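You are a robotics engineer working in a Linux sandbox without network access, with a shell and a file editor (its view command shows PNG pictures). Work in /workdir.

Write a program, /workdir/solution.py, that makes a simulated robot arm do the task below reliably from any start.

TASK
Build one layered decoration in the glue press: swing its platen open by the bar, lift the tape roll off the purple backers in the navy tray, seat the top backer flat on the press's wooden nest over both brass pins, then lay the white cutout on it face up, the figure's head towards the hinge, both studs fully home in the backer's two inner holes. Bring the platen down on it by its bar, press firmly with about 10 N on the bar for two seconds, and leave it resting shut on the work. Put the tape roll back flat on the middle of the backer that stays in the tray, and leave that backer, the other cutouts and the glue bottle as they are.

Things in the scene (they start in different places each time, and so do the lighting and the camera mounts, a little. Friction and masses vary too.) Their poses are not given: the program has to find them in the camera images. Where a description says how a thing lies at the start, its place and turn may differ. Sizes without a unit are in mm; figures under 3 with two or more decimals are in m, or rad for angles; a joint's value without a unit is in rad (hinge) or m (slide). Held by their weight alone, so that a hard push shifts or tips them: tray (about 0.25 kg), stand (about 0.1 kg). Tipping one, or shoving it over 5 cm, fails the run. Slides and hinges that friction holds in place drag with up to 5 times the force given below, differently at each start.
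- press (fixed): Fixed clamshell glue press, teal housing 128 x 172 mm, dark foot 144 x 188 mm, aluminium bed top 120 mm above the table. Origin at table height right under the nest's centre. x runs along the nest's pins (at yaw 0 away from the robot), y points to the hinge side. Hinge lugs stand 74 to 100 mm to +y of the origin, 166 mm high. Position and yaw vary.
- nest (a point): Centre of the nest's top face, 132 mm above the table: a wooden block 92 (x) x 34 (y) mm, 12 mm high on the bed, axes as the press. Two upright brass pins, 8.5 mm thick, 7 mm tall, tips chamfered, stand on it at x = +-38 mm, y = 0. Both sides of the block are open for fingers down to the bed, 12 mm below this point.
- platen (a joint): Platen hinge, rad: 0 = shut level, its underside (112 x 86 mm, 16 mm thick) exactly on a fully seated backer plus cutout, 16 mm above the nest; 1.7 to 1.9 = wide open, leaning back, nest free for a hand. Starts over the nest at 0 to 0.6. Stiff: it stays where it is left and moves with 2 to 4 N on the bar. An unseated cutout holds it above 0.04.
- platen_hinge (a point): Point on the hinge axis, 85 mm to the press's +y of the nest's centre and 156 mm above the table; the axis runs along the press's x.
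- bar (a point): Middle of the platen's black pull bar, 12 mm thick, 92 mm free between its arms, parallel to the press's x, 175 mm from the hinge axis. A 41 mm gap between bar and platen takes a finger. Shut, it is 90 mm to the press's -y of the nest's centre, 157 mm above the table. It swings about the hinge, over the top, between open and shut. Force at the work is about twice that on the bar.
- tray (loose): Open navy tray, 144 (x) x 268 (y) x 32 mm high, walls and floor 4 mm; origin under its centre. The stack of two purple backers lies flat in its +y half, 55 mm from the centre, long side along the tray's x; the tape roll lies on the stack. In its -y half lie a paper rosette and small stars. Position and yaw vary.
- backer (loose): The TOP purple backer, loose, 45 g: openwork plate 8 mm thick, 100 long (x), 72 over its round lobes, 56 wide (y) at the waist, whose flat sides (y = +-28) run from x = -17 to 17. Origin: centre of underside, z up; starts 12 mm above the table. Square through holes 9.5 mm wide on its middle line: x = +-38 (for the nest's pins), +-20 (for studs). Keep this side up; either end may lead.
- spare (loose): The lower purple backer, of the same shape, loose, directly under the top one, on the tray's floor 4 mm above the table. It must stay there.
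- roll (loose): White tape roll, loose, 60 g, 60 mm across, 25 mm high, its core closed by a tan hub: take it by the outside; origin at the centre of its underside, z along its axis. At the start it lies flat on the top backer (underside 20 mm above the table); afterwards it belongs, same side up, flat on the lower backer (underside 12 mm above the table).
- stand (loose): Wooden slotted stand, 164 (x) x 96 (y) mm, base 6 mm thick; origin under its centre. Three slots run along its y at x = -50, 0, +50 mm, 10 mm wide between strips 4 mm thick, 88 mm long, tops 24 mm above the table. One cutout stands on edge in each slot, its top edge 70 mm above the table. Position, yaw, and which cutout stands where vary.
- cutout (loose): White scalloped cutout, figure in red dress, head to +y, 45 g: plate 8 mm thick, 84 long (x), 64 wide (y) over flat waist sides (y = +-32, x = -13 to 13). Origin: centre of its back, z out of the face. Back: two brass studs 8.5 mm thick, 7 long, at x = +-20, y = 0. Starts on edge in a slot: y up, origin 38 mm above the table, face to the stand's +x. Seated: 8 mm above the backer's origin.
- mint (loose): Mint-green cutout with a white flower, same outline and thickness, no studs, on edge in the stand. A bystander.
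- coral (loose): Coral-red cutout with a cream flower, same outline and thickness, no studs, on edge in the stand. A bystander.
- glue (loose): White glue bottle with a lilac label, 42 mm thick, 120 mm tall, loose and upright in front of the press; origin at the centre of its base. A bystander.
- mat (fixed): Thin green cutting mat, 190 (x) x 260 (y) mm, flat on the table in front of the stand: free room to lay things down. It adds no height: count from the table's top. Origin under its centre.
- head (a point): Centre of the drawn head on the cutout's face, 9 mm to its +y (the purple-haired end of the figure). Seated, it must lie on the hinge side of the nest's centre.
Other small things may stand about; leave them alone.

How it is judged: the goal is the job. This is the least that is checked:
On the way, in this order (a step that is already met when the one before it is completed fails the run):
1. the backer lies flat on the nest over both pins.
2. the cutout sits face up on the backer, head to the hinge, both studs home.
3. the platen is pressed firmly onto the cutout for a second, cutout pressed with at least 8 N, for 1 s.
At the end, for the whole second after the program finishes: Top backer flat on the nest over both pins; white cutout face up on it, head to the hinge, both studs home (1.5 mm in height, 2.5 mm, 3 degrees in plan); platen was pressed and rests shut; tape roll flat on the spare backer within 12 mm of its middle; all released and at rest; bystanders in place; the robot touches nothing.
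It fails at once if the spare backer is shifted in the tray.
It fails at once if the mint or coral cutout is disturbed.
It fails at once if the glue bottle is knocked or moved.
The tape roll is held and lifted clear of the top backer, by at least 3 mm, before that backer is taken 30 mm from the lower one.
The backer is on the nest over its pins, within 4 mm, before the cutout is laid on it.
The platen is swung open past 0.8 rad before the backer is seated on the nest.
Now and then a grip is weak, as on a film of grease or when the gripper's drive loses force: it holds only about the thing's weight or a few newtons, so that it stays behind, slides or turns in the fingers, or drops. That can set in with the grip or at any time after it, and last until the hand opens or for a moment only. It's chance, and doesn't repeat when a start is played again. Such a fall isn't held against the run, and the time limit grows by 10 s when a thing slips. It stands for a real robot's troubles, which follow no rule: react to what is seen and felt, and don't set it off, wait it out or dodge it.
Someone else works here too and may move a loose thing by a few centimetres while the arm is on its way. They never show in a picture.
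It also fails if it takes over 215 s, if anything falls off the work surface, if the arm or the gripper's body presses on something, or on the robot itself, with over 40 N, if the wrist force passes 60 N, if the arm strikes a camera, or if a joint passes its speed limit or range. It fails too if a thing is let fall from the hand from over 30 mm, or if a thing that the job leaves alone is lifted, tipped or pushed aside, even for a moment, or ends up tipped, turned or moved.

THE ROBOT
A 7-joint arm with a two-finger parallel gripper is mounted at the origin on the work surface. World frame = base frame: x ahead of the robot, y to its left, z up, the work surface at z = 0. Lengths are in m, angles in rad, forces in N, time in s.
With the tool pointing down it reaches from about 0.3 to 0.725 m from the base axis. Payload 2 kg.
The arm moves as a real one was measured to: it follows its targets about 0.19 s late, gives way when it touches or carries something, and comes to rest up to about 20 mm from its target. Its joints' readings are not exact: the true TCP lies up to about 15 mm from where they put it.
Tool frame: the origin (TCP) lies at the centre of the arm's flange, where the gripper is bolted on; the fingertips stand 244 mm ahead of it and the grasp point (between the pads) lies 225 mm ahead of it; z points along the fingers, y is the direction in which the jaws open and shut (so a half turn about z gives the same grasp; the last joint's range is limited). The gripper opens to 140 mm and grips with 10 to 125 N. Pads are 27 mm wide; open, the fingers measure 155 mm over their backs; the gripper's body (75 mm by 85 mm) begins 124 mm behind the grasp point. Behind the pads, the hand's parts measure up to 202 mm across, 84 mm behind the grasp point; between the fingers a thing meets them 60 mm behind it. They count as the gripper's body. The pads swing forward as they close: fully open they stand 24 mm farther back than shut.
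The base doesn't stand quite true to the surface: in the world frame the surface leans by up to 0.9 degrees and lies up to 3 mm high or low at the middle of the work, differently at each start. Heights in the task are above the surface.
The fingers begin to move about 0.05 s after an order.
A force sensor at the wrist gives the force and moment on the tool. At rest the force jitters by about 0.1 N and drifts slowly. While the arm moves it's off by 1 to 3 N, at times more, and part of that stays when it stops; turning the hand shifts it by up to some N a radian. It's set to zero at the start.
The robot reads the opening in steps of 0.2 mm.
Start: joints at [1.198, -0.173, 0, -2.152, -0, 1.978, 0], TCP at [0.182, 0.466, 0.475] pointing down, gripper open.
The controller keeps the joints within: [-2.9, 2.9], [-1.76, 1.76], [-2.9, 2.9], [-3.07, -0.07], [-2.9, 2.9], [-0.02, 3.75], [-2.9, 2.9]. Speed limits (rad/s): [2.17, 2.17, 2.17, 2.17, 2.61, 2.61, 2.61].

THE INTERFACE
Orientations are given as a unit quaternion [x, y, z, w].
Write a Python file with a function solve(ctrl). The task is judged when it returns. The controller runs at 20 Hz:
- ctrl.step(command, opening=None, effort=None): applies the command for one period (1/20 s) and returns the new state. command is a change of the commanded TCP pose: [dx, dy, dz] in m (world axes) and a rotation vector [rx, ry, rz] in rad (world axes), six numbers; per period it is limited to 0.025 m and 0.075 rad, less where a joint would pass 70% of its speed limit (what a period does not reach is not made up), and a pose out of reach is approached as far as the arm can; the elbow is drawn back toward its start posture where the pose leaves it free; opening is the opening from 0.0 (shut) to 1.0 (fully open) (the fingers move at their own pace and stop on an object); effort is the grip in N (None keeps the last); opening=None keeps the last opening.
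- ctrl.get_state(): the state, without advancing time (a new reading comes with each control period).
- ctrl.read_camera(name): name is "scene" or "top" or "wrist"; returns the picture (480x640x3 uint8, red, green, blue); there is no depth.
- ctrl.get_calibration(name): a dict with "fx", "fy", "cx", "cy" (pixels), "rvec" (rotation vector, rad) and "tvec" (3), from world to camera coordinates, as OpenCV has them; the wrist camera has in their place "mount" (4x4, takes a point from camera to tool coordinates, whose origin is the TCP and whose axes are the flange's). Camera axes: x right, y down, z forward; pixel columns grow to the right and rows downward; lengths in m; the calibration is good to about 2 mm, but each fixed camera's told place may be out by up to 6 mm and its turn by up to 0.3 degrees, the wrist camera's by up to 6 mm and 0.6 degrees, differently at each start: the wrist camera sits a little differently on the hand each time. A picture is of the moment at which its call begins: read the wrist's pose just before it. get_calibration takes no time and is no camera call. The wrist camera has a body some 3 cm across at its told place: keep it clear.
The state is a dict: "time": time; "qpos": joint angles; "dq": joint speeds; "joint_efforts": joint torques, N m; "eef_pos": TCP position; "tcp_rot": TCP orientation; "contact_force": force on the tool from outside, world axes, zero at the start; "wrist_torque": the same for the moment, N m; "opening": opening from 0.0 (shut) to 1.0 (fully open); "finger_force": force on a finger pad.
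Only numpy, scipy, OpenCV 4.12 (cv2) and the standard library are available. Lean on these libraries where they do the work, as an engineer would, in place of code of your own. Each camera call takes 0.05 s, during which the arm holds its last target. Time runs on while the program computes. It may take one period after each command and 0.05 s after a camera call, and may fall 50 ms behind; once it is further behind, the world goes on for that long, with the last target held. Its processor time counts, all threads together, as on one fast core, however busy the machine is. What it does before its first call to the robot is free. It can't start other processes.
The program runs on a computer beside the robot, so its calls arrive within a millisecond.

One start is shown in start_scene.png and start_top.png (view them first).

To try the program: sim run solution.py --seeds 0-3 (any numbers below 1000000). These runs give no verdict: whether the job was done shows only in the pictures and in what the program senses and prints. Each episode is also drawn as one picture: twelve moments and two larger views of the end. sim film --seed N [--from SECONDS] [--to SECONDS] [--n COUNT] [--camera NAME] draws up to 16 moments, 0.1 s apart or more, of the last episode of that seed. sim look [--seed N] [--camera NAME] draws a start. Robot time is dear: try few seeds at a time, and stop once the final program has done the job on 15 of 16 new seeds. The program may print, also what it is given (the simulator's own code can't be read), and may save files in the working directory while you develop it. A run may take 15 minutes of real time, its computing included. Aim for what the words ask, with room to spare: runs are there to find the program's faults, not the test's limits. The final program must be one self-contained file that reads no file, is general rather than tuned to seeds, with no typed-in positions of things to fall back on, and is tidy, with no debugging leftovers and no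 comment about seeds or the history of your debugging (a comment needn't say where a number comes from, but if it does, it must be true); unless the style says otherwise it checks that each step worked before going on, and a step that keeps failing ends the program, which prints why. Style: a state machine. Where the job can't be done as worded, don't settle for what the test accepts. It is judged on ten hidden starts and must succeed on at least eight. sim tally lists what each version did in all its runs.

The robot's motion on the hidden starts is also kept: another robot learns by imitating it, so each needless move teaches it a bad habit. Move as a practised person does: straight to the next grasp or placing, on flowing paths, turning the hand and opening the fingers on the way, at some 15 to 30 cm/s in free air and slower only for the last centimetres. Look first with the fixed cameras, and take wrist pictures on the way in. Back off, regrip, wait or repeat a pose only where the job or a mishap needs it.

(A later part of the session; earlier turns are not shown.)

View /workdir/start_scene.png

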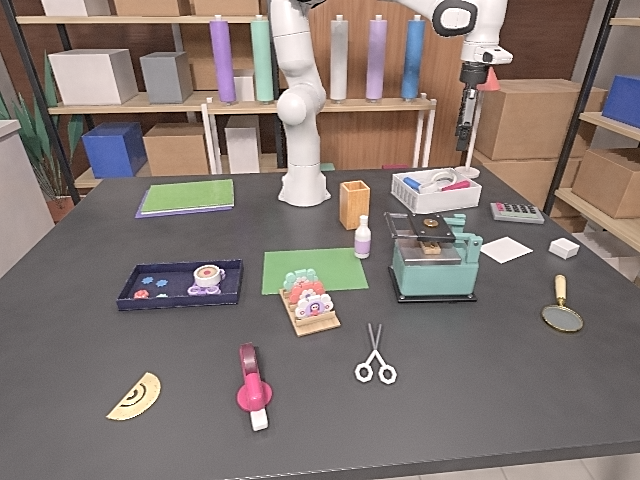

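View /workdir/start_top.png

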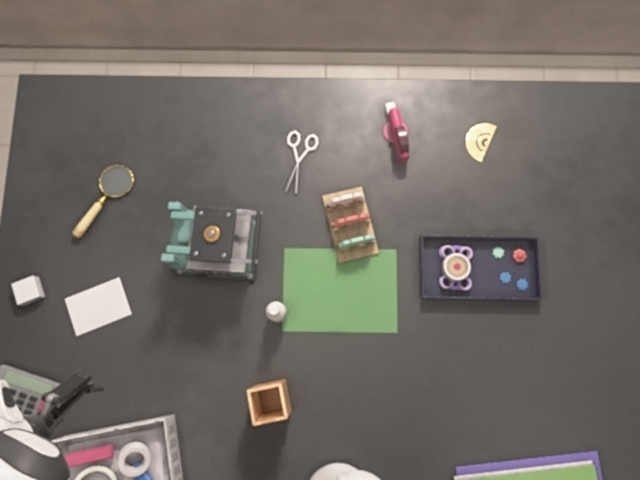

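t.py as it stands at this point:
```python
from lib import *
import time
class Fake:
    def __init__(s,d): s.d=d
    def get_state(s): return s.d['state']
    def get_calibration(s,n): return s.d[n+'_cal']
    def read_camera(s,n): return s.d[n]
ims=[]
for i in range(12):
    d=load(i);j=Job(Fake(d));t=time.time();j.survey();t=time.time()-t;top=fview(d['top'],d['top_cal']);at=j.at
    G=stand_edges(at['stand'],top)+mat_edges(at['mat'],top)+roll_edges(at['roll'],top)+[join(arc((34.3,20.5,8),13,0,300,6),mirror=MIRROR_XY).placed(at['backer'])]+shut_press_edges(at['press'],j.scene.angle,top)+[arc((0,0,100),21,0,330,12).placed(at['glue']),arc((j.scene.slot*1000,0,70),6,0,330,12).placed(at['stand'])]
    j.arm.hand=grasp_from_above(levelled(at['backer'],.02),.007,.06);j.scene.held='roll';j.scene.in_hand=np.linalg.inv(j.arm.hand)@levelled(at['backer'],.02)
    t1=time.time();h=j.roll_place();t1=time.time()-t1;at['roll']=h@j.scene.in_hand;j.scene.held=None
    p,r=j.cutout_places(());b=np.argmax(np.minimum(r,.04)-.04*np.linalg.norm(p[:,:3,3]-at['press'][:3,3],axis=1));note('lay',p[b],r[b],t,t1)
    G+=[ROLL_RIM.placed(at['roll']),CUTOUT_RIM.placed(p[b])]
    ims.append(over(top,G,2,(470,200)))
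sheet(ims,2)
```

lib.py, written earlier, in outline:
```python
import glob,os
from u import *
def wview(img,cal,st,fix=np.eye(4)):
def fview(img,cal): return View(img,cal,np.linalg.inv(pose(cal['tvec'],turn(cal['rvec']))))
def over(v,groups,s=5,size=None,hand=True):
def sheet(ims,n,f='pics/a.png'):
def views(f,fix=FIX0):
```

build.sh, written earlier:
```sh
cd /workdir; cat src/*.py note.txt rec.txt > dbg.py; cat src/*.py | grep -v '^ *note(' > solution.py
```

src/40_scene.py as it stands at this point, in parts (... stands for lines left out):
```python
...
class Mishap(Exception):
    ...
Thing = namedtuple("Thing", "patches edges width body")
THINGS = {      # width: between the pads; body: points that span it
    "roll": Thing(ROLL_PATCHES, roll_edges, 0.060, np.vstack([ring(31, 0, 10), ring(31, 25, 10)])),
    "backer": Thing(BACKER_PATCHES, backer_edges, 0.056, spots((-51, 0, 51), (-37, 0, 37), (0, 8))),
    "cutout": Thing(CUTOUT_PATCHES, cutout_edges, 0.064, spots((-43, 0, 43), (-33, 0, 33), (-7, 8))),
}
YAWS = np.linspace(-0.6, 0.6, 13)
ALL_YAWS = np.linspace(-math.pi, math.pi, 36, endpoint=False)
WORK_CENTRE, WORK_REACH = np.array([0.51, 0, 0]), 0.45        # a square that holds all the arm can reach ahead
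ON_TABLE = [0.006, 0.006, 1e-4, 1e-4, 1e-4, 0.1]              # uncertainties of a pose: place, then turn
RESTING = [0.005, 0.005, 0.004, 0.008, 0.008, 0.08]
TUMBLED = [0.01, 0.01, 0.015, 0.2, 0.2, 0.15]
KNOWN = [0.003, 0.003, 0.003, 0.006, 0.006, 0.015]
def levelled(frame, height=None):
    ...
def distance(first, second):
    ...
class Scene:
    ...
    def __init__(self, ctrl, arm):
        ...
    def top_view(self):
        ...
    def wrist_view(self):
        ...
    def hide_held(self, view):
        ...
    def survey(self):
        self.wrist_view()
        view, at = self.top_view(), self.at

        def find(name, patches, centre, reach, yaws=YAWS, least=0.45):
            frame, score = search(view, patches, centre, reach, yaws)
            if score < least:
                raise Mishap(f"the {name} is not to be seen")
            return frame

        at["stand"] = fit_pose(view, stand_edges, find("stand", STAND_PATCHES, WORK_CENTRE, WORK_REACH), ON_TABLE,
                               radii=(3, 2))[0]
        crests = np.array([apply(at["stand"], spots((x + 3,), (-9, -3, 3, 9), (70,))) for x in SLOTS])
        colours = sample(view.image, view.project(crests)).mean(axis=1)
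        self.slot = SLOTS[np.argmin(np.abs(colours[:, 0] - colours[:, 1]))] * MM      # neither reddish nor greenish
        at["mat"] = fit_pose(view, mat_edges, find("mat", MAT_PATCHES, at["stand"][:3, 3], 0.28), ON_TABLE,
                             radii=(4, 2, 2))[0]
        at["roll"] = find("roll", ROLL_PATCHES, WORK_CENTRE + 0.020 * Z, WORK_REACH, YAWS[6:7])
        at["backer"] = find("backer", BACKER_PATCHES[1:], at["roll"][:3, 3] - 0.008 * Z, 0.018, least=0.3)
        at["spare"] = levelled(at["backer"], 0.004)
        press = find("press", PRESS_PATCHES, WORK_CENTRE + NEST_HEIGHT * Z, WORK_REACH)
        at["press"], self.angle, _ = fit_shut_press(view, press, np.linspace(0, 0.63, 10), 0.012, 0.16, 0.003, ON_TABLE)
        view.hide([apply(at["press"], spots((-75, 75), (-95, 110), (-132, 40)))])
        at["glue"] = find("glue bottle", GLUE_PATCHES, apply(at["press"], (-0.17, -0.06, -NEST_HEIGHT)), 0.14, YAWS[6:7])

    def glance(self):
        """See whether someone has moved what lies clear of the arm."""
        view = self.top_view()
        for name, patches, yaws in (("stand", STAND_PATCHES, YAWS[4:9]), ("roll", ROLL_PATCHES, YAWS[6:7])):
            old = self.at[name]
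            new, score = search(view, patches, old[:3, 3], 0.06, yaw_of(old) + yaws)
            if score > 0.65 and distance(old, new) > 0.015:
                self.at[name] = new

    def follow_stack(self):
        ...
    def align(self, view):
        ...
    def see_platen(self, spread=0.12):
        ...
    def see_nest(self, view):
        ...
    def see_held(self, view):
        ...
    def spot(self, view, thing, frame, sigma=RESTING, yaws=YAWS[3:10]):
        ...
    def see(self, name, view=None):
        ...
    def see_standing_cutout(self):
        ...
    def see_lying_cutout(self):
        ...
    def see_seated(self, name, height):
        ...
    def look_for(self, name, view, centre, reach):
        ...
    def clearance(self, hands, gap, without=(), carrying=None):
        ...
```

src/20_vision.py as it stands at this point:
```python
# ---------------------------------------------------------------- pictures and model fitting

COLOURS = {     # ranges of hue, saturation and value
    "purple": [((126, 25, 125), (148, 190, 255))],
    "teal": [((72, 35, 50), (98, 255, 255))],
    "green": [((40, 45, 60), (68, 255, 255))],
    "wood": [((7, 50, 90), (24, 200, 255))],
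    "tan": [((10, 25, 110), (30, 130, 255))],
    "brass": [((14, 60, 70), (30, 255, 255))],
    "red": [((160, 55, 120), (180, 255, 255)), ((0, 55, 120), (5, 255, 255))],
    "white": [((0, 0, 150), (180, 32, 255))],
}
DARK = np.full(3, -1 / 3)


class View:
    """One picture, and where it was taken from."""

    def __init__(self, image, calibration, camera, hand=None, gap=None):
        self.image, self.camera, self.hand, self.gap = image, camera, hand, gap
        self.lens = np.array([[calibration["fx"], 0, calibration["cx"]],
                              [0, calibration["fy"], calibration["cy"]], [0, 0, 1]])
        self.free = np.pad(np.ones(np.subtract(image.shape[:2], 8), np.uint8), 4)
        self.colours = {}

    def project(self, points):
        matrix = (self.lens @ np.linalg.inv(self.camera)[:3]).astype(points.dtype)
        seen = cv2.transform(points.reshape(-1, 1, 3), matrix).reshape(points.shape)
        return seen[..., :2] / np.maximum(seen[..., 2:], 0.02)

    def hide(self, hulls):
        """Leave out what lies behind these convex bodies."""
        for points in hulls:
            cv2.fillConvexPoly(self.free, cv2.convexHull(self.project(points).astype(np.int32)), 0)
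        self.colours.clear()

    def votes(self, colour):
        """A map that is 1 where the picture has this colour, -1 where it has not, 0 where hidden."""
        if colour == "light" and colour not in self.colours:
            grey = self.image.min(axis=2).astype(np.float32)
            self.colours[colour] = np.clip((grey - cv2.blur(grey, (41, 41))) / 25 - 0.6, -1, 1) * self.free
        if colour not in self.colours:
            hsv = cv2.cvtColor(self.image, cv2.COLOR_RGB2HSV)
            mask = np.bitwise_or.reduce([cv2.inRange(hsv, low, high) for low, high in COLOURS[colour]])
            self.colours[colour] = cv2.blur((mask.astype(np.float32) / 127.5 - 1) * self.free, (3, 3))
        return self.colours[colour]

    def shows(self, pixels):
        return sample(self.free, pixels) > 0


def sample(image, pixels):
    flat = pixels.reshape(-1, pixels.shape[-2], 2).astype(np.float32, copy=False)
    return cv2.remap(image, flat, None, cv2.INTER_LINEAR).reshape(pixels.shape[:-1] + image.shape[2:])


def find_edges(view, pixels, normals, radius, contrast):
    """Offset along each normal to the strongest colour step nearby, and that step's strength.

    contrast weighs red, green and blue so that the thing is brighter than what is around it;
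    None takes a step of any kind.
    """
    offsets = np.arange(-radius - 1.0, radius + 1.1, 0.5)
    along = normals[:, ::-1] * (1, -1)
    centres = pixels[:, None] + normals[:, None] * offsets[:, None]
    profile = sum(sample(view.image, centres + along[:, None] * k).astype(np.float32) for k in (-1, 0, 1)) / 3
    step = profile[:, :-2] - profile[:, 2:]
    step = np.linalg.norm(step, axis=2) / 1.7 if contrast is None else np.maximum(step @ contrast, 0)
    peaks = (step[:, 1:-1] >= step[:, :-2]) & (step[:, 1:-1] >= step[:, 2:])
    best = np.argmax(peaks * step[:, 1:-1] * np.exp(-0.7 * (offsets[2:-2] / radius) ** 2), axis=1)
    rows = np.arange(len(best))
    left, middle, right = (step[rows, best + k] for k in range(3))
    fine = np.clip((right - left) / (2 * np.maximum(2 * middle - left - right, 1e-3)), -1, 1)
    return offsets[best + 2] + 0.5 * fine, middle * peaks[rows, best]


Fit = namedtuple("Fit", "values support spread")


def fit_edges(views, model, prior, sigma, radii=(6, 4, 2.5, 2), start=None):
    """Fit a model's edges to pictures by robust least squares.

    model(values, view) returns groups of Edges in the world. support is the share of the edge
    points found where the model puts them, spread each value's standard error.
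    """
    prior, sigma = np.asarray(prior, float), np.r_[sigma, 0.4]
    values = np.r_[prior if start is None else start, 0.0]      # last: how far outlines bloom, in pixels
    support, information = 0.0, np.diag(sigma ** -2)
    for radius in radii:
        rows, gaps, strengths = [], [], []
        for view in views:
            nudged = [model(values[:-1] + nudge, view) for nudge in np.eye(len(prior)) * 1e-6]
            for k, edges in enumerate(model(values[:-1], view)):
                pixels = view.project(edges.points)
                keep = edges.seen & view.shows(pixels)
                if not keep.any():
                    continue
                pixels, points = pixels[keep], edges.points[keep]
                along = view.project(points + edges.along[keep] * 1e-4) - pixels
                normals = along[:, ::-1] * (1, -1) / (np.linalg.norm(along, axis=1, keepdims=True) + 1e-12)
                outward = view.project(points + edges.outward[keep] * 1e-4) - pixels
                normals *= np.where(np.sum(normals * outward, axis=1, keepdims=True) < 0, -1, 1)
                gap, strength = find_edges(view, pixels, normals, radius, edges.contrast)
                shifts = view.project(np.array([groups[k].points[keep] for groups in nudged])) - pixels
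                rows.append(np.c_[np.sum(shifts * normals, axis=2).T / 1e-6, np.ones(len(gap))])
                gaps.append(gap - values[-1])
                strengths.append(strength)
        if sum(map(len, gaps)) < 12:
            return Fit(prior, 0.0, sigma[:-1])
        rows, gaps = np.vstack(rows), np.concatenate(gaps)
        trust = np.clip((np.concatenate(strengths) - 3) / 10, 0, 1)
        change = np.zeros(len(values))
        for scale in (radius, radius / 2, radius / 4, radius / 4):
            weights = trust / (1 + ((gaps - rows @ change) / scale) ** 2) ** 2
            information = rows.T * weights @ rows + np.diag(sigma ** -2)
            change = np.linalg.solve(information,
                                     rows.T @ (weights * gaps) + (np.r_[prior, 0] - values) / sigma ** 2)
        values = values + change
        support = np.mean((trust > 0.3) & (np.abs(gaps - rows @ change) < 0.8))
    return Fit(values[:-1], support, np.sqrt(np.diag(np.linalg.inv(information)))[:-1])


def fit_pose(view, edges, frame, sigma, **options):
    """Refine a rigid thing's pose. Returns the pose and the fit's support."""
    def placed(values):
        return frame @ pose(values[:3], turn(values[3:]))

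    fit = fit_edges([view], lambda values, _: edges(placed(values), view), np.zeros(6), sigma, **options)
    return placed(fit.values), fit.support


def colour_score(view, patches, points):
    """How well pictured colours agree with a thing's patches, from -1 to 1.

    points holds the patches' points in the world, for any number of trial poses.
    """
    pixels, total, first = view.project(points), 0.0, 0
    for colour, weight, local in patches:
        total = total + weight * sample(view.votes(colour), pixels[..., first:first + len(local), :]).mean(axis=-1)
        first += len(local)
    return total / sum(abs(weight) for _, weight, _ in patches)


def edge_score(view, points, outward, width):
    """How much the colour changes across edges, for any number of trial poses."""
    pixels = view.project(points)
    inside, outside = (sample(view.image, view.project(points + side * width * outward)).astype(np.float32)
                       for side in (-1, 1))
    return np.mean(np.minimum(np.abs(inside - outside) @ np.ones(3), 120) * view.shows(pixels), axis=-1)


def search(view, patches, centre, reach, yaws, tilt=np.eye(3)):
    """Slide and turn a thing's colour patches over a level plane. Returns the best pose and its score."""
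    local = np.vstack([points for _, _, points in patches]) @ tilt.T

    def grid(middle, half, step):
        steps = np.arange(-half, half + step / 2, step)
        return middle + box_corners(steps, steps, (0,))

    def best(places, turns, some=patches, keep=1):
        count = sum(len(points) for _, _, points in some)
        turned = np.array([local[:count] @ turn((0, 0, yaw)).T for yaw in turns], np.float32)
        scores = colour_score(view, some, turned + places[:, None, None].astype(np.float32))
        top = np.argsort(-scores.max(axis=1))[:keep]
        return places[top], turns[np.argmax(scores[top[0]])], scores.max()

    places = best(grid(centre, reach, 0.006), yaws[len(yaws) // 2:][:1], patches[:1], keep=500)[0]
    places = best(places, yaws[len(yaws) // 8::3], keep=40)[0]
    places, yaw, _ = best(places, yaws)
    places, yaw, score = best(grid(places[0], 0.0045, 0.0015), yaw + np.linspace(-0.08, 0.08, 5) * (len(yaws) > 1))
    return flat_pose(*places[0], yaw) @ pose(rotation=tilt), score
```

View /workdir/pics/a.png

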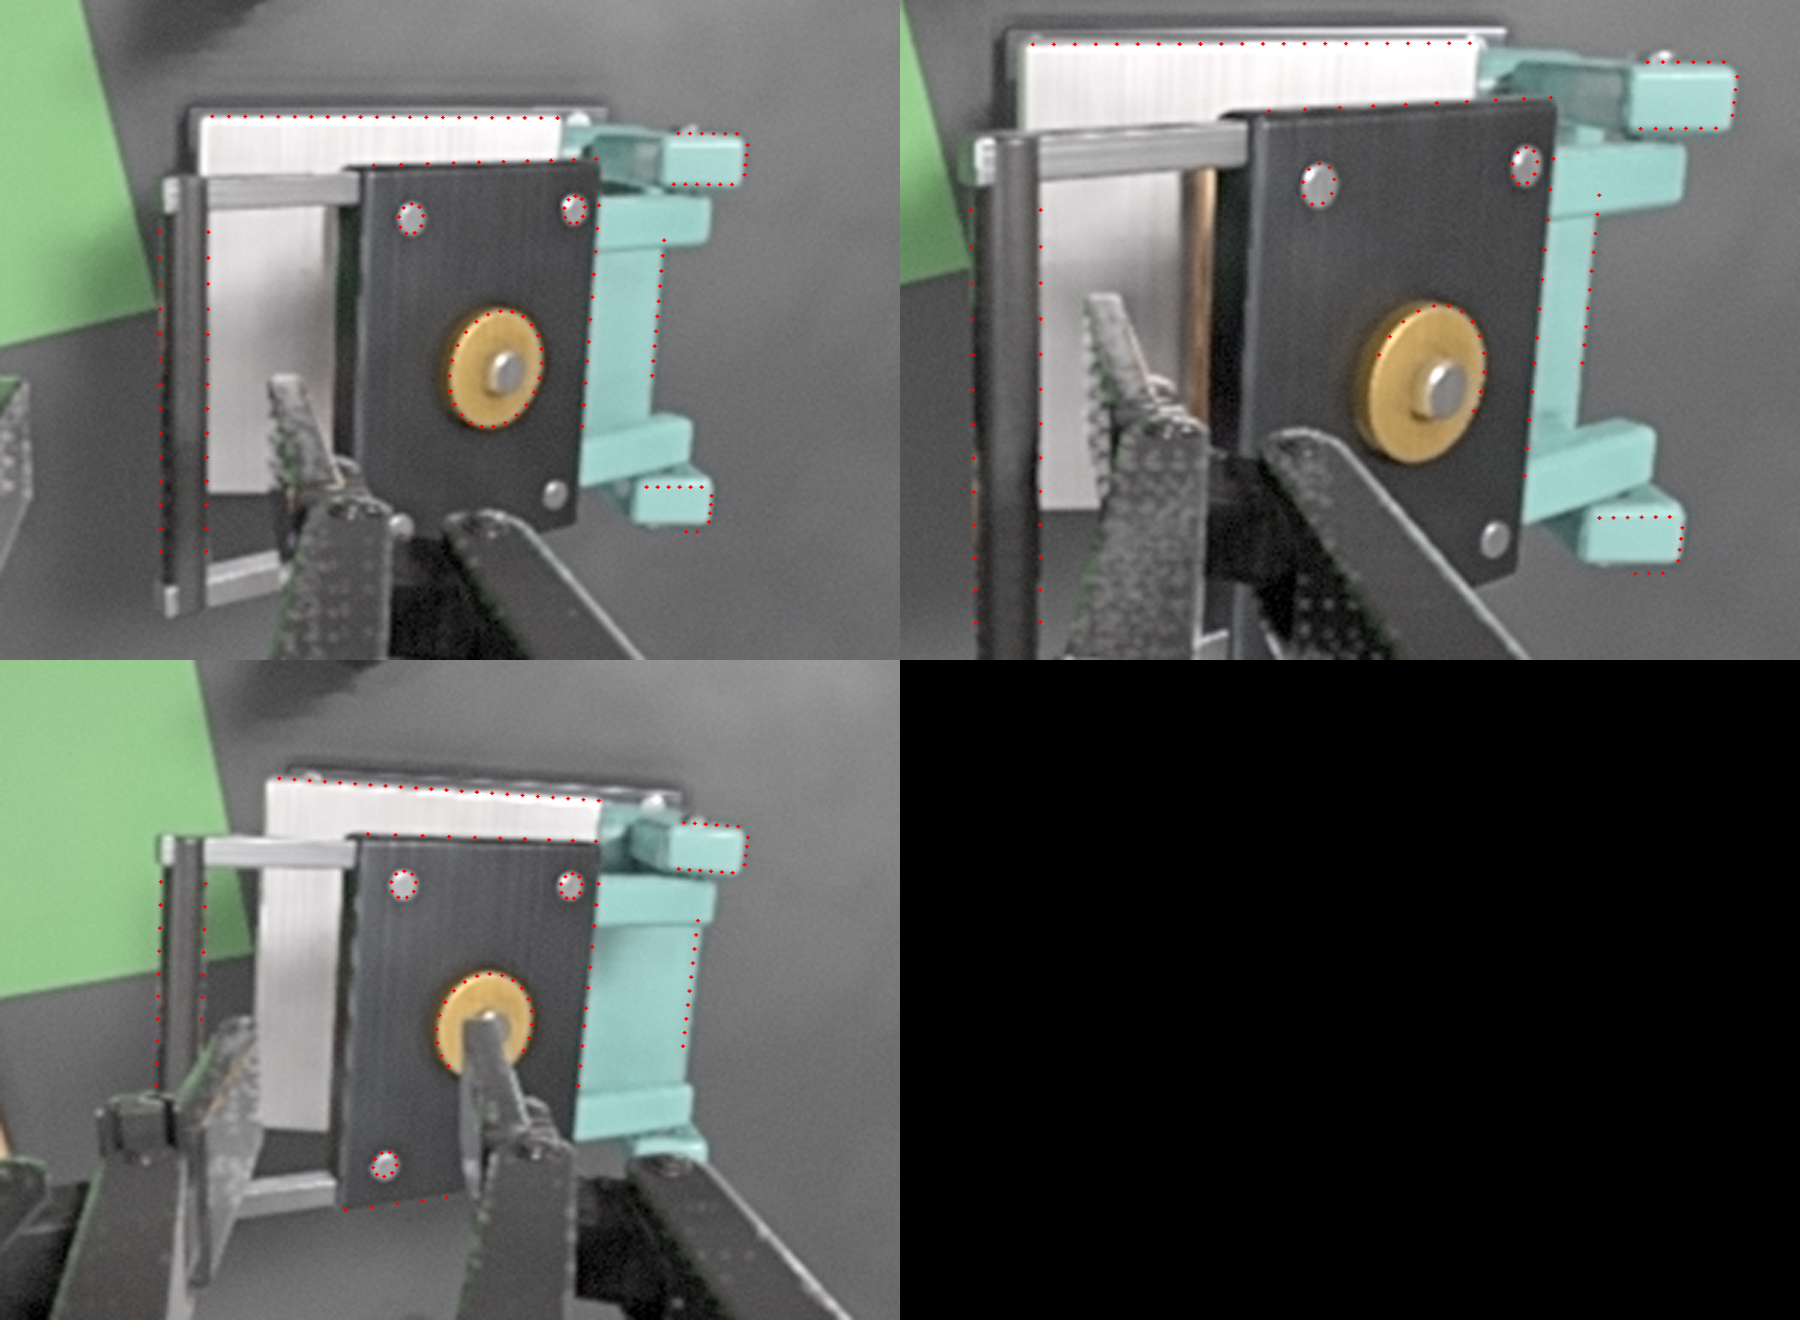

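```bash
cd /workdir; python3 - <<'E'
s=open('src/40_scene.py').read()
a=s.index("        crests = ");b=s.index('        at["mat"] =')
s=s[:a]+"        self.read_slot(view)\n"+s[b:]
s=s.replace('''    def glance(self):''','''    def read_slot(self, view):
        """The white cutout is the one that is neither the reddest nor the greenest."""
        crests = np.array([apply(self.at["stand"], spots((x - 1, x + 1), (-9, -3, 3, 9), (69,))) for x in SLOTS])
        colours = sample(view.image, view.project(crests)).mean(axis=1)
        self.slot = SLOTS[np.argsort(colours[:, 0] - colours[:, 1])[1]] * MM
        note("slot", colours[:, 0] - colours[:, 1])

    def glance(self):''')
s=s.replace("            if score < least:","            note(name, score)\n            if score < least:").replace("0.14, YAWS[6:7])","0.14, YAWS[6:7], 0.2)")
open('src/40_scene.py','w').write(s)
s=open('src/20_vision.py').read()
s=s.replace("(41, 41))) / 25 - 0.6","(41, 41))) / 15 - 0.6")
open('src/20_vision.py','w').write(s)
E
python3 t.py | grep -E 'slot|glue|lay|place|survey'
```

View /workdir/pics/a.png

```text
  0.00 slot [ 73.75  -17.5     9.625]
  0.00 glue bottle 1.000
  0.00 survey [545.4 217.1 132.0 | 0.000 0.000 -0.235] 0.500 0.050 [389.6 211.4 0.0 | 0.000 0.000 0.000]
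  0.00 roll place [449.5 -93.3 7.9 | 3.142 0.000 -0.100] 0.035
  0.00 lay [425.0 23.1 0.0 | 0.000 0.000 0.600] 0.028 0.620 0.036
  0.00 slot [  5.25 -19.75  72.25]
  0.00 glue bottle 1.000
  0.00 survey [569.3 335.1 132.0 | -0.000 -0.000 0.221] 0.407 -0.050 [428.1 118.8 -0.0 | 0.000 0.000 0.000]
  0.00 roll place [500.6 9.8 7.9 | 3.142 0.000 0.000] 0.030
  0.00 lay [390.6 -75.1 -0.0 | 0.000 0.000 0.600] 0.033 0.481 0.045
  0.00 slot [ 12.625 -13.75   70.75 ]
  0.00 glue bottle 0.994
  0.00 survey [501.1 217.1 132.0 | 0.000 -0.000 -0.204] 0.000 -0.050 [349.0 156.3 0.0 | 0.000 0.000 0.000]
  0.00 roll place [392.3 48.8 7.9 | 3.142 0.000 -1.060] 0.034
  0.00 lay [402.0 -83.7 0.0 | 0.000 0.000 0.600] 0.043 0.658 0.051
  0.00 slot [ 12.     70.    -14.375]
  0.00 glue bottle 0.984
  0.00 survey [553.6 277.9 132.0 | -0.000 -0.000 0.036] 0.234 -0.050 [437.8 142.4 -0.0 | 0.000 0.000 0.000]
  0.00 roll place [505.9 -98.8 7.9 | 3.142 0.000 -1.000] 0.036
  0.00 lay [395.9 -25.1 0.0 | 0.000 0.000 0.300] 0.035 0.534 0.045
  0.00 slot [ 73.5 -25.    9. ]
  0.00 glue bottle 0.270
  0.00 survey [565.8 317.8 132.0 | -0.000 0.000 -0.216] 0.461 0.050 [275.4 214.2 -0.0 | 0.000 0.000 0.000]
  0.00 roll place [380.4 -94.8 7.9 | 3.142 0.000 -0.140] 0.048
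  0.00 lay [416.3 85.0 0.0 | 0.000 0.000 0.300] 0.052 0.575 0.041
  0.00 slot [-26.25   7.75  74.25]
  0.00 glue bottle 0.933
  0.00 survey [582.5 272.2 132.0 | -0.000 0.000 -0.110] 0.561 0.000 [400.5 131.7 -0.0 | 0.000 0.000 0.000]
  0.00 roll place [504.1 0.6 7.9 | 3.142 0.000 -0.240] 0.021
  0.00 lay [394.0 -20.2 -0.0 | 0.000 0.000 0.600] 0.015 0.440 0.041
  0.00 slot [-19.125  72.375  16.375]
  0.00 glue bottle 0.994
  0.00 survey [509.7 310.2 132.0 | 0.000 0.000 -0.064] 0.000 0.050 [407.7 121.3 -0.0 | 0.000 0.000 0.000]
  0.00 roll place [443.5 45.1 7.9 | 3.142 0.000 -0.700] 0.014
  0.00 lay [393.8 -45.1 0.0 | 0.000 0.000 0.000] 0.021 0.500 0.040
  0.00 slot [-22.875   6.75   67.   ]
  0.00 glue bottle 0.994
  0.00 survey [560.3 294.7 132.0 | -0.000 -0.000 -0.129] 0.505 0.000 [412.0 150.1 -0.0 | 0.000 0.000 0.000]
  0.00 roll place [474.5 22.2 7.9 | 3.142 0.000 -0.500] 0.035
  0.00 lay [394.7 -86.7 -0.0 | 0.000 0.000 0.000] 0.035 0.554 0.043
  0.00 slot [ 72.125 -20.5     6.5  ]
  0.00 glue bottle 1.000
  0.00 survey [487.3 271.6 132.0 | -0.000 -0.000 0.140] 0.153 0.050 [386.8 141.6 -0.0 | 0.000 0.000 0.000]
  0.00 roll place [445.9 44.7 7.9 | 3.142 0.000 -0.960] 0.036
  0.00 lay [395.6 -87.7 0.0 | 0.000 0.000 0.300] 0.038 0.558 0.043
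  0.00 slot [ 10.75   78.75  -17.625]
  0.00 glue bottle 1.000
  0.00 survey [613.7 256.8 132.0 | -0.000 0.000 0.134] 0.127 -0.050 [412.2 177.1 -0.0 | 0.000 0.000 0.000]
  0.00 roll place [482.2 26.0 7.9 | 3.142 0.000 0.200] 0.045
  0.00 lay [401.8 -82.5 0.0 | 0.000 0.000 0.000] 0.046 0.536 0.041
  0.00 slot [  5.75  -18.875  76.5  ]
  0.00 glue bottle 1.000
  0.00 survey [613.8 195.3 132.0 | -0.000 0.000 -0.186] 0.458 -0.050 [390.2 174.8 -0.0 | 0.000 0.000 0.000]
  0.00 roll place [504.9 -71.0 7.9 | 3.142 0.000 0.100] 0.036
  0.00 lay [395.0 0.4 0.0 | 0.000 0.000 0.600] 0.033 0.540 0.041
  0.00 slot [-17.125  73.375   7.125]
  0.00 glue bottle 1.000
  0.00 survey [543.5 299.0 132.0 | -0.000 -0.000 -0.231] 0.620 0.050 [345.8 165.1 -0.0 | 0.000 0.000 0.000]
  0.00 roll place [378.2 -96.0 7.9 | 3.142 0.000 -0.240] 0.026
  0.00 lay [488.0 41.7 0.0 | 0.000 0.000 0.600] 0.026 0.504 0.048
```

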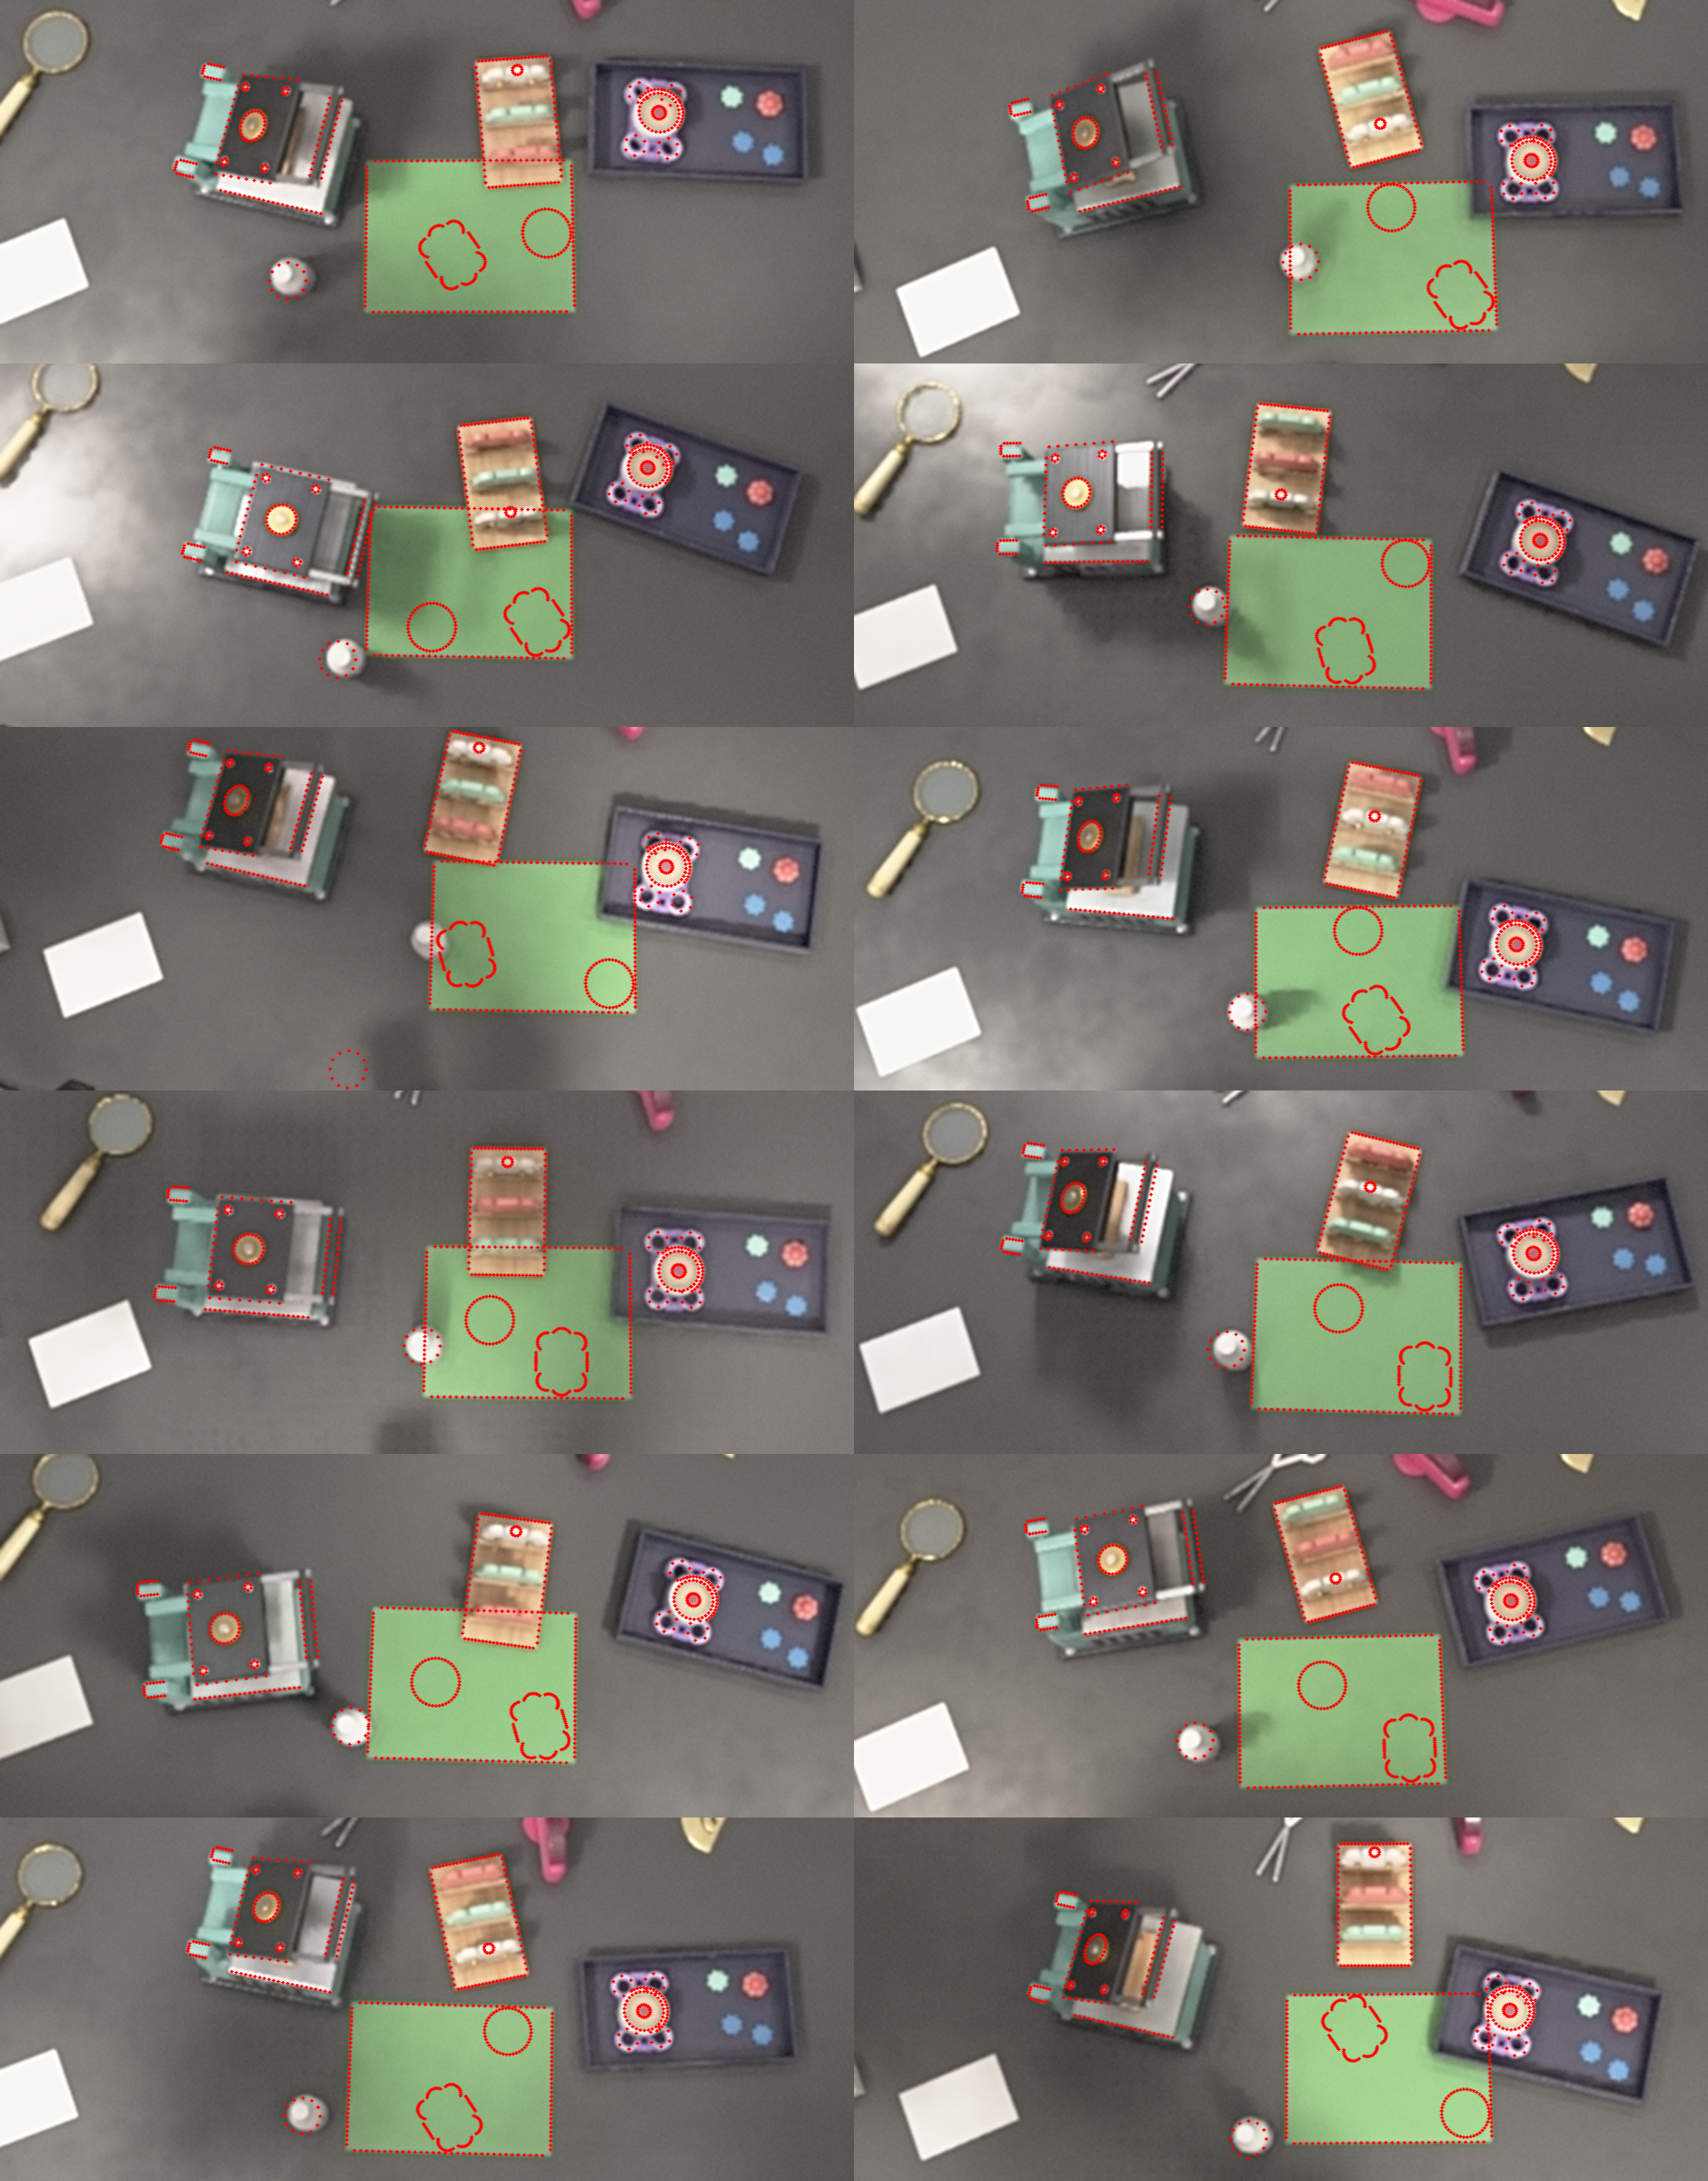

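```bash
cd /workdir; python3 - <<'E'
s=open('src/40_scene.py').read()
a=s.index('        view.hide([apply(at["press"], spots((-75');b=s.index('    def read_slot')
s=s[:a]+'''        view.hide([apply(at["press"], spots((-75, 75), (-95, 110), (-132, 40))),
                   apply(at["stand"], spots((-82, 82), (-48, 48), (0, 70))), apply(at["roll"], THINGS["roll"].body)])
        at["glue"] = find("glue bottle", GLUE_PATCHES, (at["mat"][:3, 3] + at["press"][:3, 3]) * (0.5, 0.5, 0), 0.22,
                          YAWS[6:7])

'''+s[b:]
open('src/40_scene.py','w').write(s)
E
python3 t.py | grep -E 'glue|survey'; sh build.sh
cat > run.sh <<'E'
cd /workdir; sh build.sh; sim run dbg.py --seeds $1 > last.txt 2>&1
python3 - <<'P'
import re,os
t=open('last.txt').read()
for s,k in re.findall(r'seed (\d+): .*?KEY (\w+)',t,re.S):
    for a,e in (('run','pkl'),('notes','pkl'),('log','txt')):
        if os.path.exists(f'data/{a}_{k}.{e}'): os.replace(f'data/{a}_{k}.{e}',f'data/{a}{s}.{e}')
print('\n'.join(l for l in t.split('\n') if 'KEY' not in l and 'printed' not in l))
P
E
cat > notes.py <<'E'
from lib import *
import sys
ims=[]
for s in sys.argv[1].split(','):
  for name,img,px in pickle.load(open(f'data/notes{s}.pkl','rb')):
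    if len(sys.argv)>2 and not any(a in name for a in sys.argv[2:]): continue
    c=(px.min(0)+px.max(0))/2 if len(px) else np.array([320,240]); w=int(min(480,max(np.ptp(px,axis=0).max()+30,160))) if len(px) else 480
    o=zoom(img,int(np.clip(c[0]-w/2,0,640-w)),int(np.clip(c[1]-w/2,0,480-w)),w,w,380/w,pts=[px]); cv2.putText(o,s+': '+name,(3,16),0,.55,(0,255,255),2); ims.append(o)
sheet(ims,5)
E
time sh run.sh 0-1; cat data/log0.txt
```

```text
  0.00 glue bottle 1.000
  0.00 survey [545.4 217.1 132.0 | 0.000 0.000 -0.235] 0.500 0.050 [393.2 210.4 0.0 | 0.000 0.000 0.000]
  0.00 glue bottle 1.000
  0.00 survey [569.3 335.1 132.0 | -0.000 -0.000 0.221] 0.407 -0.050 [429.0 119.0 0.0 | 0.000 0.000 0.000]
  0.00 glue bottle 0.989
  0.00 survey [501.1 217.1 132.0 | 0.000 -0.000 -0.204] 0.000 -0.050 [348.2 156.1 0.0 | 0.000 0.000 0.000]
  0.00 glue bottle 0.982
  0.00 survey [553.6 277.9 132.0 | -0.000 -0.000 0.036] 0.234 -0.050 [440.3 146.6 0.0 | 0.000 0.000 0.000]
  0.00 glue bottle 1.000
  0.00 survey [565.8 317.8 132.0 | -0.000 0.000 -0.216] 0.461 0.050 [424.3 124.9 0.0 | 0.000 0.000 0.000]
  0.00 glue bottle 0.932
  0.00 survey [582.5 272.2 132.0 | -0.000 0.000 -0.110] 0.561 0.000 [401.3 131.0 0.0 | 0.000 0.000 0.000]
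  0.00 glue bottle 0.996
  0.00 survey [509.7 310.2 132.0 | 0.000 0.000 -0.064] 0.000 0.050 [408.2 121.4 0.0 | 0.000 0.000 0.000]
  0.00 glue bottle 0.994
  0.00 survey [560.3 294.7 132.0 | -0.000 -0.000 -0.129] 0.505 0.000 [412.9 150.0 0.0 | 0.000 0.000 0.000]
  0.00 glue bottle 1.000
  0.00 survey [487.3 271.6 132.0 | -0.000 -0.000 0.140] 0.153 0.050 [387.6 142.4 0.0 | 0.000 0.000 0.000]
  0.00 glue bottle 1.000
  0.00 survey [613.7 256.8 132.0 | -0.000 0.000 0.134] 0.127 -0.050 [411.9 176.6 0.0 | 0.000 0.000 0.000]
  0.00 glue bottle 1.000
  0.00 survey [613.8 195.3 132.0 | -0.000 0.000 -0.186] 0.458 -0.050 [388.9 168.8 0.0 | 0.000 0.000 0.000]
  0.00 glue bottle 1.000
  0.00 survey [543.5 299.0 132.0 | -0.000 -0.000 -0.231] 0.620 0.050 [345.8 164.6 0.0 | 0.000 0.000 0.000]
seed 0: ran (57.25 s, 0.25 s of it while the program computed)
  peaks (forces smoothed over 0.04 s; joint_speed as a share of its limit): {'wrist_N': 12.64, 'joint_speed': 0.48}
    'seat backer' failed at 27.0 s: the backer is not seated.
    'seat backer' failed at 35.4 s: the backer is not seated.
    'seat backer' failed at 46.0 s: the backer is not seated.
    Giving up: 'seat backer' keeps failing: the backer is not seated.
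seed 1: ran (30.21 s, 0.16 s of it while the program computed)
  peaks (forces smoothed over 0.04 s; joint_speed as a share of its limit): {'wrist_N': 19.89, 'joint_speed': 0.5}
    'seat backer' failed at 22.2 s: the hand met something.
    'seat backer' failed at 24.3 s: the hand met something.
    'seat backer' failed at 26.6 s: the hand met something.
    Giving up: 'seat backer' keeps failing: the hand met something.
seed 0 drawn, picture: /workdir/pics/film_16_0.png
seed 1 drawn, picture: /workdir/pics/film_16_1.png
2 run

  0.00 STATE survey
  0.10 stand 0.889
  0.10 slot [ 73.75  -17.5     9.625]
  0.10 mat 0.889
  0.15 roll 0.943
  0.15 backer 0.753
  0.15 press 0.837
  0.25 glue bottle 1.000
  0.25 survey [545.4 217.1 132.0 | 0.000 0.000 -0.235] 0.500 0.050 [393.2 210.4 0.0 | 0.000 0.000 0.000]
  0.25 STATE open_platen
  0.25 travel [2.31 0.08 2.31 0.   2.31 0.   0.4 ]
  1.95 align 0.878 [ 0.005 -0.01   0.014 -0.006 -0.02  -0.018]
  1.95 platen 0.710 [547.7 218.6 125.4 | -0.002 0.004 -0.250] 0.479
  2.75 platen 0.744 [546.9 219.7 124.5 | -0.000 0.001 -0.246] 0.478
  3.30 platen 0.744 [546.3 221.0 124.9 | -0.000 0.003 -0.245] 0.482
  4.60 grip 10.000 40.422 [-2.1 -0.8  0.7] [ 0.3 -0.3 -0.1 -0.7 -0.6 -0.5]
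  6.95 opened 1.836 [ 0.2  4.5  8.   7.7  5.9  6.8  6.5  5.2  2.8 -1.7]
  7.90 nest 0.863 [544.7 217.3 127.3 | 0.001 -0.002 -0.249]
  7.95 STATE take_roll
  7.95 travel [2.57 0.   0.4  0.   2.57 0.27 1.38]
 10.05 spot 1.000 [594.2 -233.7 20.2 | -0.000 0.000 -0.100] 0.999
 10.65 spot 0.947 [594.6 -231.9 15.9 | 0.000 0.001 -0.100] 0.983
 11.25 spot 0.947 [595.4 -230.9 12.7 | -0.000 0.001 -0.100] 0.998
 12.20 grip 58.400 25.495 [ 0.2 -0.   1.5] [ 1.1  1.  -0.3  3.9 -3.6 -1.3]
 12.20 STATE park_roll
 12.20 roll place [450.6 -92.2 7.6 | -3.138 -0.002 -0.101] 0.035
 12.20 travel [1.34 0.09 0.74 0.2  1.14 0.07 0.66]
 14.55 down -4.800 [-0.9 -0.1  3.6]
 15.20 spot 0.895 [451.4 -94.0 -4.0 | -0.000 0.001 -0.102] 0.973
 15.20 STATE take_backer
 15.20 travel [1.12 0.06 0.76 0.   1.12 0.03 0.51]
 15.90 spot 0.398 [588.5 -226.7 13.4 | -0.000 -0.001 -0.080] 0.766
 16.35 spot 0.949 [592.6 -233.7 4.3 | -0.000 0.004 -0.120] 0.998
 17.00 spot 0.968 [593.0 -232.7 3.1 | -0.001 0.002 -0.118] 0.951
 17.55 spot 0.962 [593.0 -231.5 3.1 | -0.002 0.004 -0.117] 0.893
 18.40 grip 53.400 40.551 [ 0.3 -0.6  0.9] [ 0.6 -0.1  0.4  2.3 -3.2 -1.4]
 18.40 STATE seat_backer
 18.40 travel [2.27 0.17 1.05 0.2  2.07 0.   0.4 ]
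 20.30 held 0.866 [-0.3 0.4 -4.0 | -0.005 0.002 0.002]
 20.30 nest 0.728 [545.0 221.0 125.1 | -0.001 0.001 -0.255]
 20.85 held 0.765 [-0.3 0.4 -4.0 | -0.006 -0.001 0.005]
 20.85 nest 0.746 [545.5 222.3 126.2 | -0.000 0.000 -0.244]
 21.60 down 9.500 [-1.5 -1.1  9.1]
 22.20 held 0.838 [-0.1 0.3 -3.6 | -0.004 -0.010 0.002]
 22.20 nest 0.772 [545.5 223.0 126.4 | 0.000 0.000 -0.240]
 23.00 down 9.500 [-1.2 -1.   8.7]
 23.60 held 0.784 [0.1 0.2 -4.0 | -0.003 -0.014 0.003]
 23.60 nest 0.807 [545.4 223.0 126.4 | 0.000 0.001 -0.239]
 24.40 down 9.300 [-1.2 -0.8  8.3]
 25.00 held 0.812 [0.3 0.2 -4.4 | -0.001 -0.016 0.002]
 25.00 nest 0.772 [545.3 223.0 126.2 | 0.000 0.001 -0.237]
 26.05 down 2.500 [-2.4 -1.3  9.2]
 26.70 nest 0.890 [545.2 222.6 125.7 | -0.000 0.004 -0.241]
 26.70 seated 0.899 [-0.8 -0.4 3.3 | -0.001 -0.008 -0.000]
 27.00 STATE find_backer
 27.00 travel [0.84 0.07 0.67 0.2  0.64 0.   0.4 ]
 28.00 look_for 0.987 [545.2 220.6 129.6 | -0.000 -0.000 -0.243]
 28.00 STATE take_backer
 28.00 travel [0.64 0.   0.4  0.   0.64 0.03 0.64]
 28.20 spot 0.975 [545.1 220.6 129.7 | -0.000 0.000 -0.243] 1.000
 28.75 spot 0.949 [544.4 222.1 129.9 | 0.000 -0.001 -0.241] 0.953
 29.30 spot 0.924 [544.0 223.2 129.9 | 0.001 0.000 -0.240] 0.892
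 30.15 grip 53.400 40.562 [-0.3 -0.8  2.7] [ 0.5 -0.1  0.6  0.3 -1.8 -1.7]
 30.15 STATE seat_backer
 30.15 travel [0.57 0.05 0.57 0.   0.41 0.   0.4 ]
 30.35 held 0.915 [-0.7 0.3 -4.7 | 0.001 -0.002 0.001]
 30.35 nest 0.836 [545.4 223.5 126.2 | -0.000 0.003 -0.239]
 30.85 held 0.821 [-0.9 0.3 -4.1 | 0.001 -0.006 0.003]
 30.85 nest 0.776 [545.5 222.6 126.5 | -0.000 0.000 -0.241]
 31.85 down 3.800 [-4.6 -1.1  9.3]
 32.45 held 0.786 [-0.5 0.3 -5.0 | 0.001 -0.007 0.003]
 32.45 nest 0.789 [545.4 223.1 126.4 | 0.000 0.001 -0.239]
 33.15 down 9.400 [-1.1 -0.8  8. ]
 33.75 held 0.838 [-0.3 0.3 -5.4 | 0.002 -0.010 0.002]
 33.75 nest 0.772 [545.4 223.2 126.5 | 0.000 0.000 -0.237]
 34.45 down 2.500 [-1.9 -0.7  4.4]
 35.10 nest 0.890 [545.3 222.7 125.9 | -0.000 0.004 -0.241]
 35.10 seated 0.937 [-1.0 -0.4 3.5 | 0.002 -0.008 0.002]
 35.40 STATE find_backer
 35.40 travel [0.84 0.07 0.67 0.2  0.64 0.   0.4 ]
 36.40 look_for 0.981 [545.1 220.5 129.5 | 0.003 0.001 -0.242]
 36.40 STATE take_backer
 36.40 travel [0.64 0.   0.4  0.   0.64 0.03 0.64]
 36.60 spot 0.981 [545.1 220.5 129.4 | 0.000 -0.000 -0.242] 1.000
 37.15 spot 0.943 [544.5 222.1 129.7 | 0.000 -0.001 -0.239] 0.951
 37.70 spot 0.899 [544.0 223.2 129.7 | 0.001 0.000 -0.238] 0.893
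 38.55 grip 53.400 40.579 [0.2 0.1 1.9] [ 0.5 -0.4  0.5 -0.2 -1.8 -1.5]
 38.55 STATE seat_backer
 38.55 travel [0.57 0.05 0.57 0.   0.41 0.   0.4 ]
 38.75 held 0.932 [-0.8 0.3 -4.7 | 0.002 -0.003 -0.000]
 38.75 nest 0.824 [545.2 223.5 126.4 | -0.000 0.004 -0.241]
 39.25 held 0.812 [-1.1 0.3 -4.2 | 0.002 -0.009 0.000]
 39.25 nest 0.845 [545.4 222.6 126.5 | -0.000 0.000 -0.240]
 40.25 down 3.600 [-4.8 -0.9  9.2]
 40.85 held 0.735 [-0.9 0.3 -4.6 | 0.003 -0.010 0.001]
 40.85 nest 0.789 [545.4 223.1 126.4 | 0.000 0.001 -0.239]
 41.90 down 3.200 [-3.7 -0.9  8.7]
 42.50 held 0.829 [-0.7 0.3 -5.0 | 0.005 -0.013 0.001]
 42.50 nest 0.719 [545.5 223.1 126.4 | 0.000 0.001 -0.239]
 43.30 down 9.300 [-1.5 -0.6  8.5]
 43.90 held 0.828 [-0.6 0.3 -5.3 | 0.006 -0.016 0.000]
 43.90 nest 0.825 [545.3 223.1 126.3 | 0.000 0.001 -0.238]
 45.00 down 2.700 [-2.1 -1.4  8.8]
 45.65 nest 0.822 [545.1 222.6 126.0 | -0.000 0.003 -0.242]
 45.65 seated 0.918 [-1.0 -0.5 3.6 | -0.003 -0.004 0.003]
 45.95 STATE find_backer
 45.95 travel [0.84 0.07 0.66 0.2  0.64 0.   0.4 ]
 46.95 look_for 0.981 [545.2 220.3 129.3 | 0.003 -0.004 -0.242]
 46.95 STATE take_backer
 46.95 travel [0.64 0.   0.4  0.   0.64 0.03 0.64]
 47.15 spot 0.981 [545.1 220.3 129.4 | 0.000 0.000 -0.241] 1.000
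 47.70 spot 0.930 [544.4 221.9 129.7 | 0.000 -0.000 -0.239] 0.968
 48.25 spot 0.930 [543.9 223.0 130.0 | 0.000 -0.000 -0.240] 0.892
 49.10 grip 53.400 40.724 [-0.5 -1.5  2.1] [ 0.1  0.4  0.3  0.  -1.5  1.9]
 49.10 STATE seat_backer
 49.10 travel [0.57 0.05 0.57 0.   0.41 0.   0.4 ]
 49.30 held 0.931 [0.0 0.3 -4.8 | 0.002 -0.001 -0.001]
 49.30 nest 0.821 [545.4 223.5 126.4 | -0.000 0.003 -0.241]
 49.80 held 0.829 [-0.3 0.3 -3.9 | 0.002 -0.006 -0.001]
 49.80 nest 0.828 [545.4 222.7 126.6 | -0.000 0.000 -0.239]
 50.80 down 3.600 [-5.1 -0.3  9.1]
 51.40 held 0.769 [-0.0 0.3 -4.5 | 0.003 -0.007 0.000]
 51.40 nest 0.772 [545.4 223.2 126.5 | 0.000 0.001 -0.239]
 52.10 down 3.300 [-3.2 -0.3  8.2]
 52.70 held 0.786 [0.1 0.3 -4.9 | 0.004 -0.008 -0.001]
 52.70 nest 0.737 [545.5 223.1 126.4 | 0.000 0.001 -0.238]
 53.50 down 9.400 [-1.6 -0.3  8.7]
 54.10 held 0.812 [0.3 0.3 -5.3 | 0.004 -0.010 -0.001]
 54.10 nest 0.842 [545.4 223.2 126.6 | 0.000 0.000 -0.238]
 54.80 down 2.500 [-1.5 -0.3  4.4]
 55.45 nest 0.808 [545.4 222.6 125.5 | -0.000 0.004 -0.240]
 55.45 seated 0.925 [-1.1 -0.3 3.9 | 0.003 -0.012 -0.001]

real	3m48.635s
user	0m0.158s
sys	0m0.058s
```

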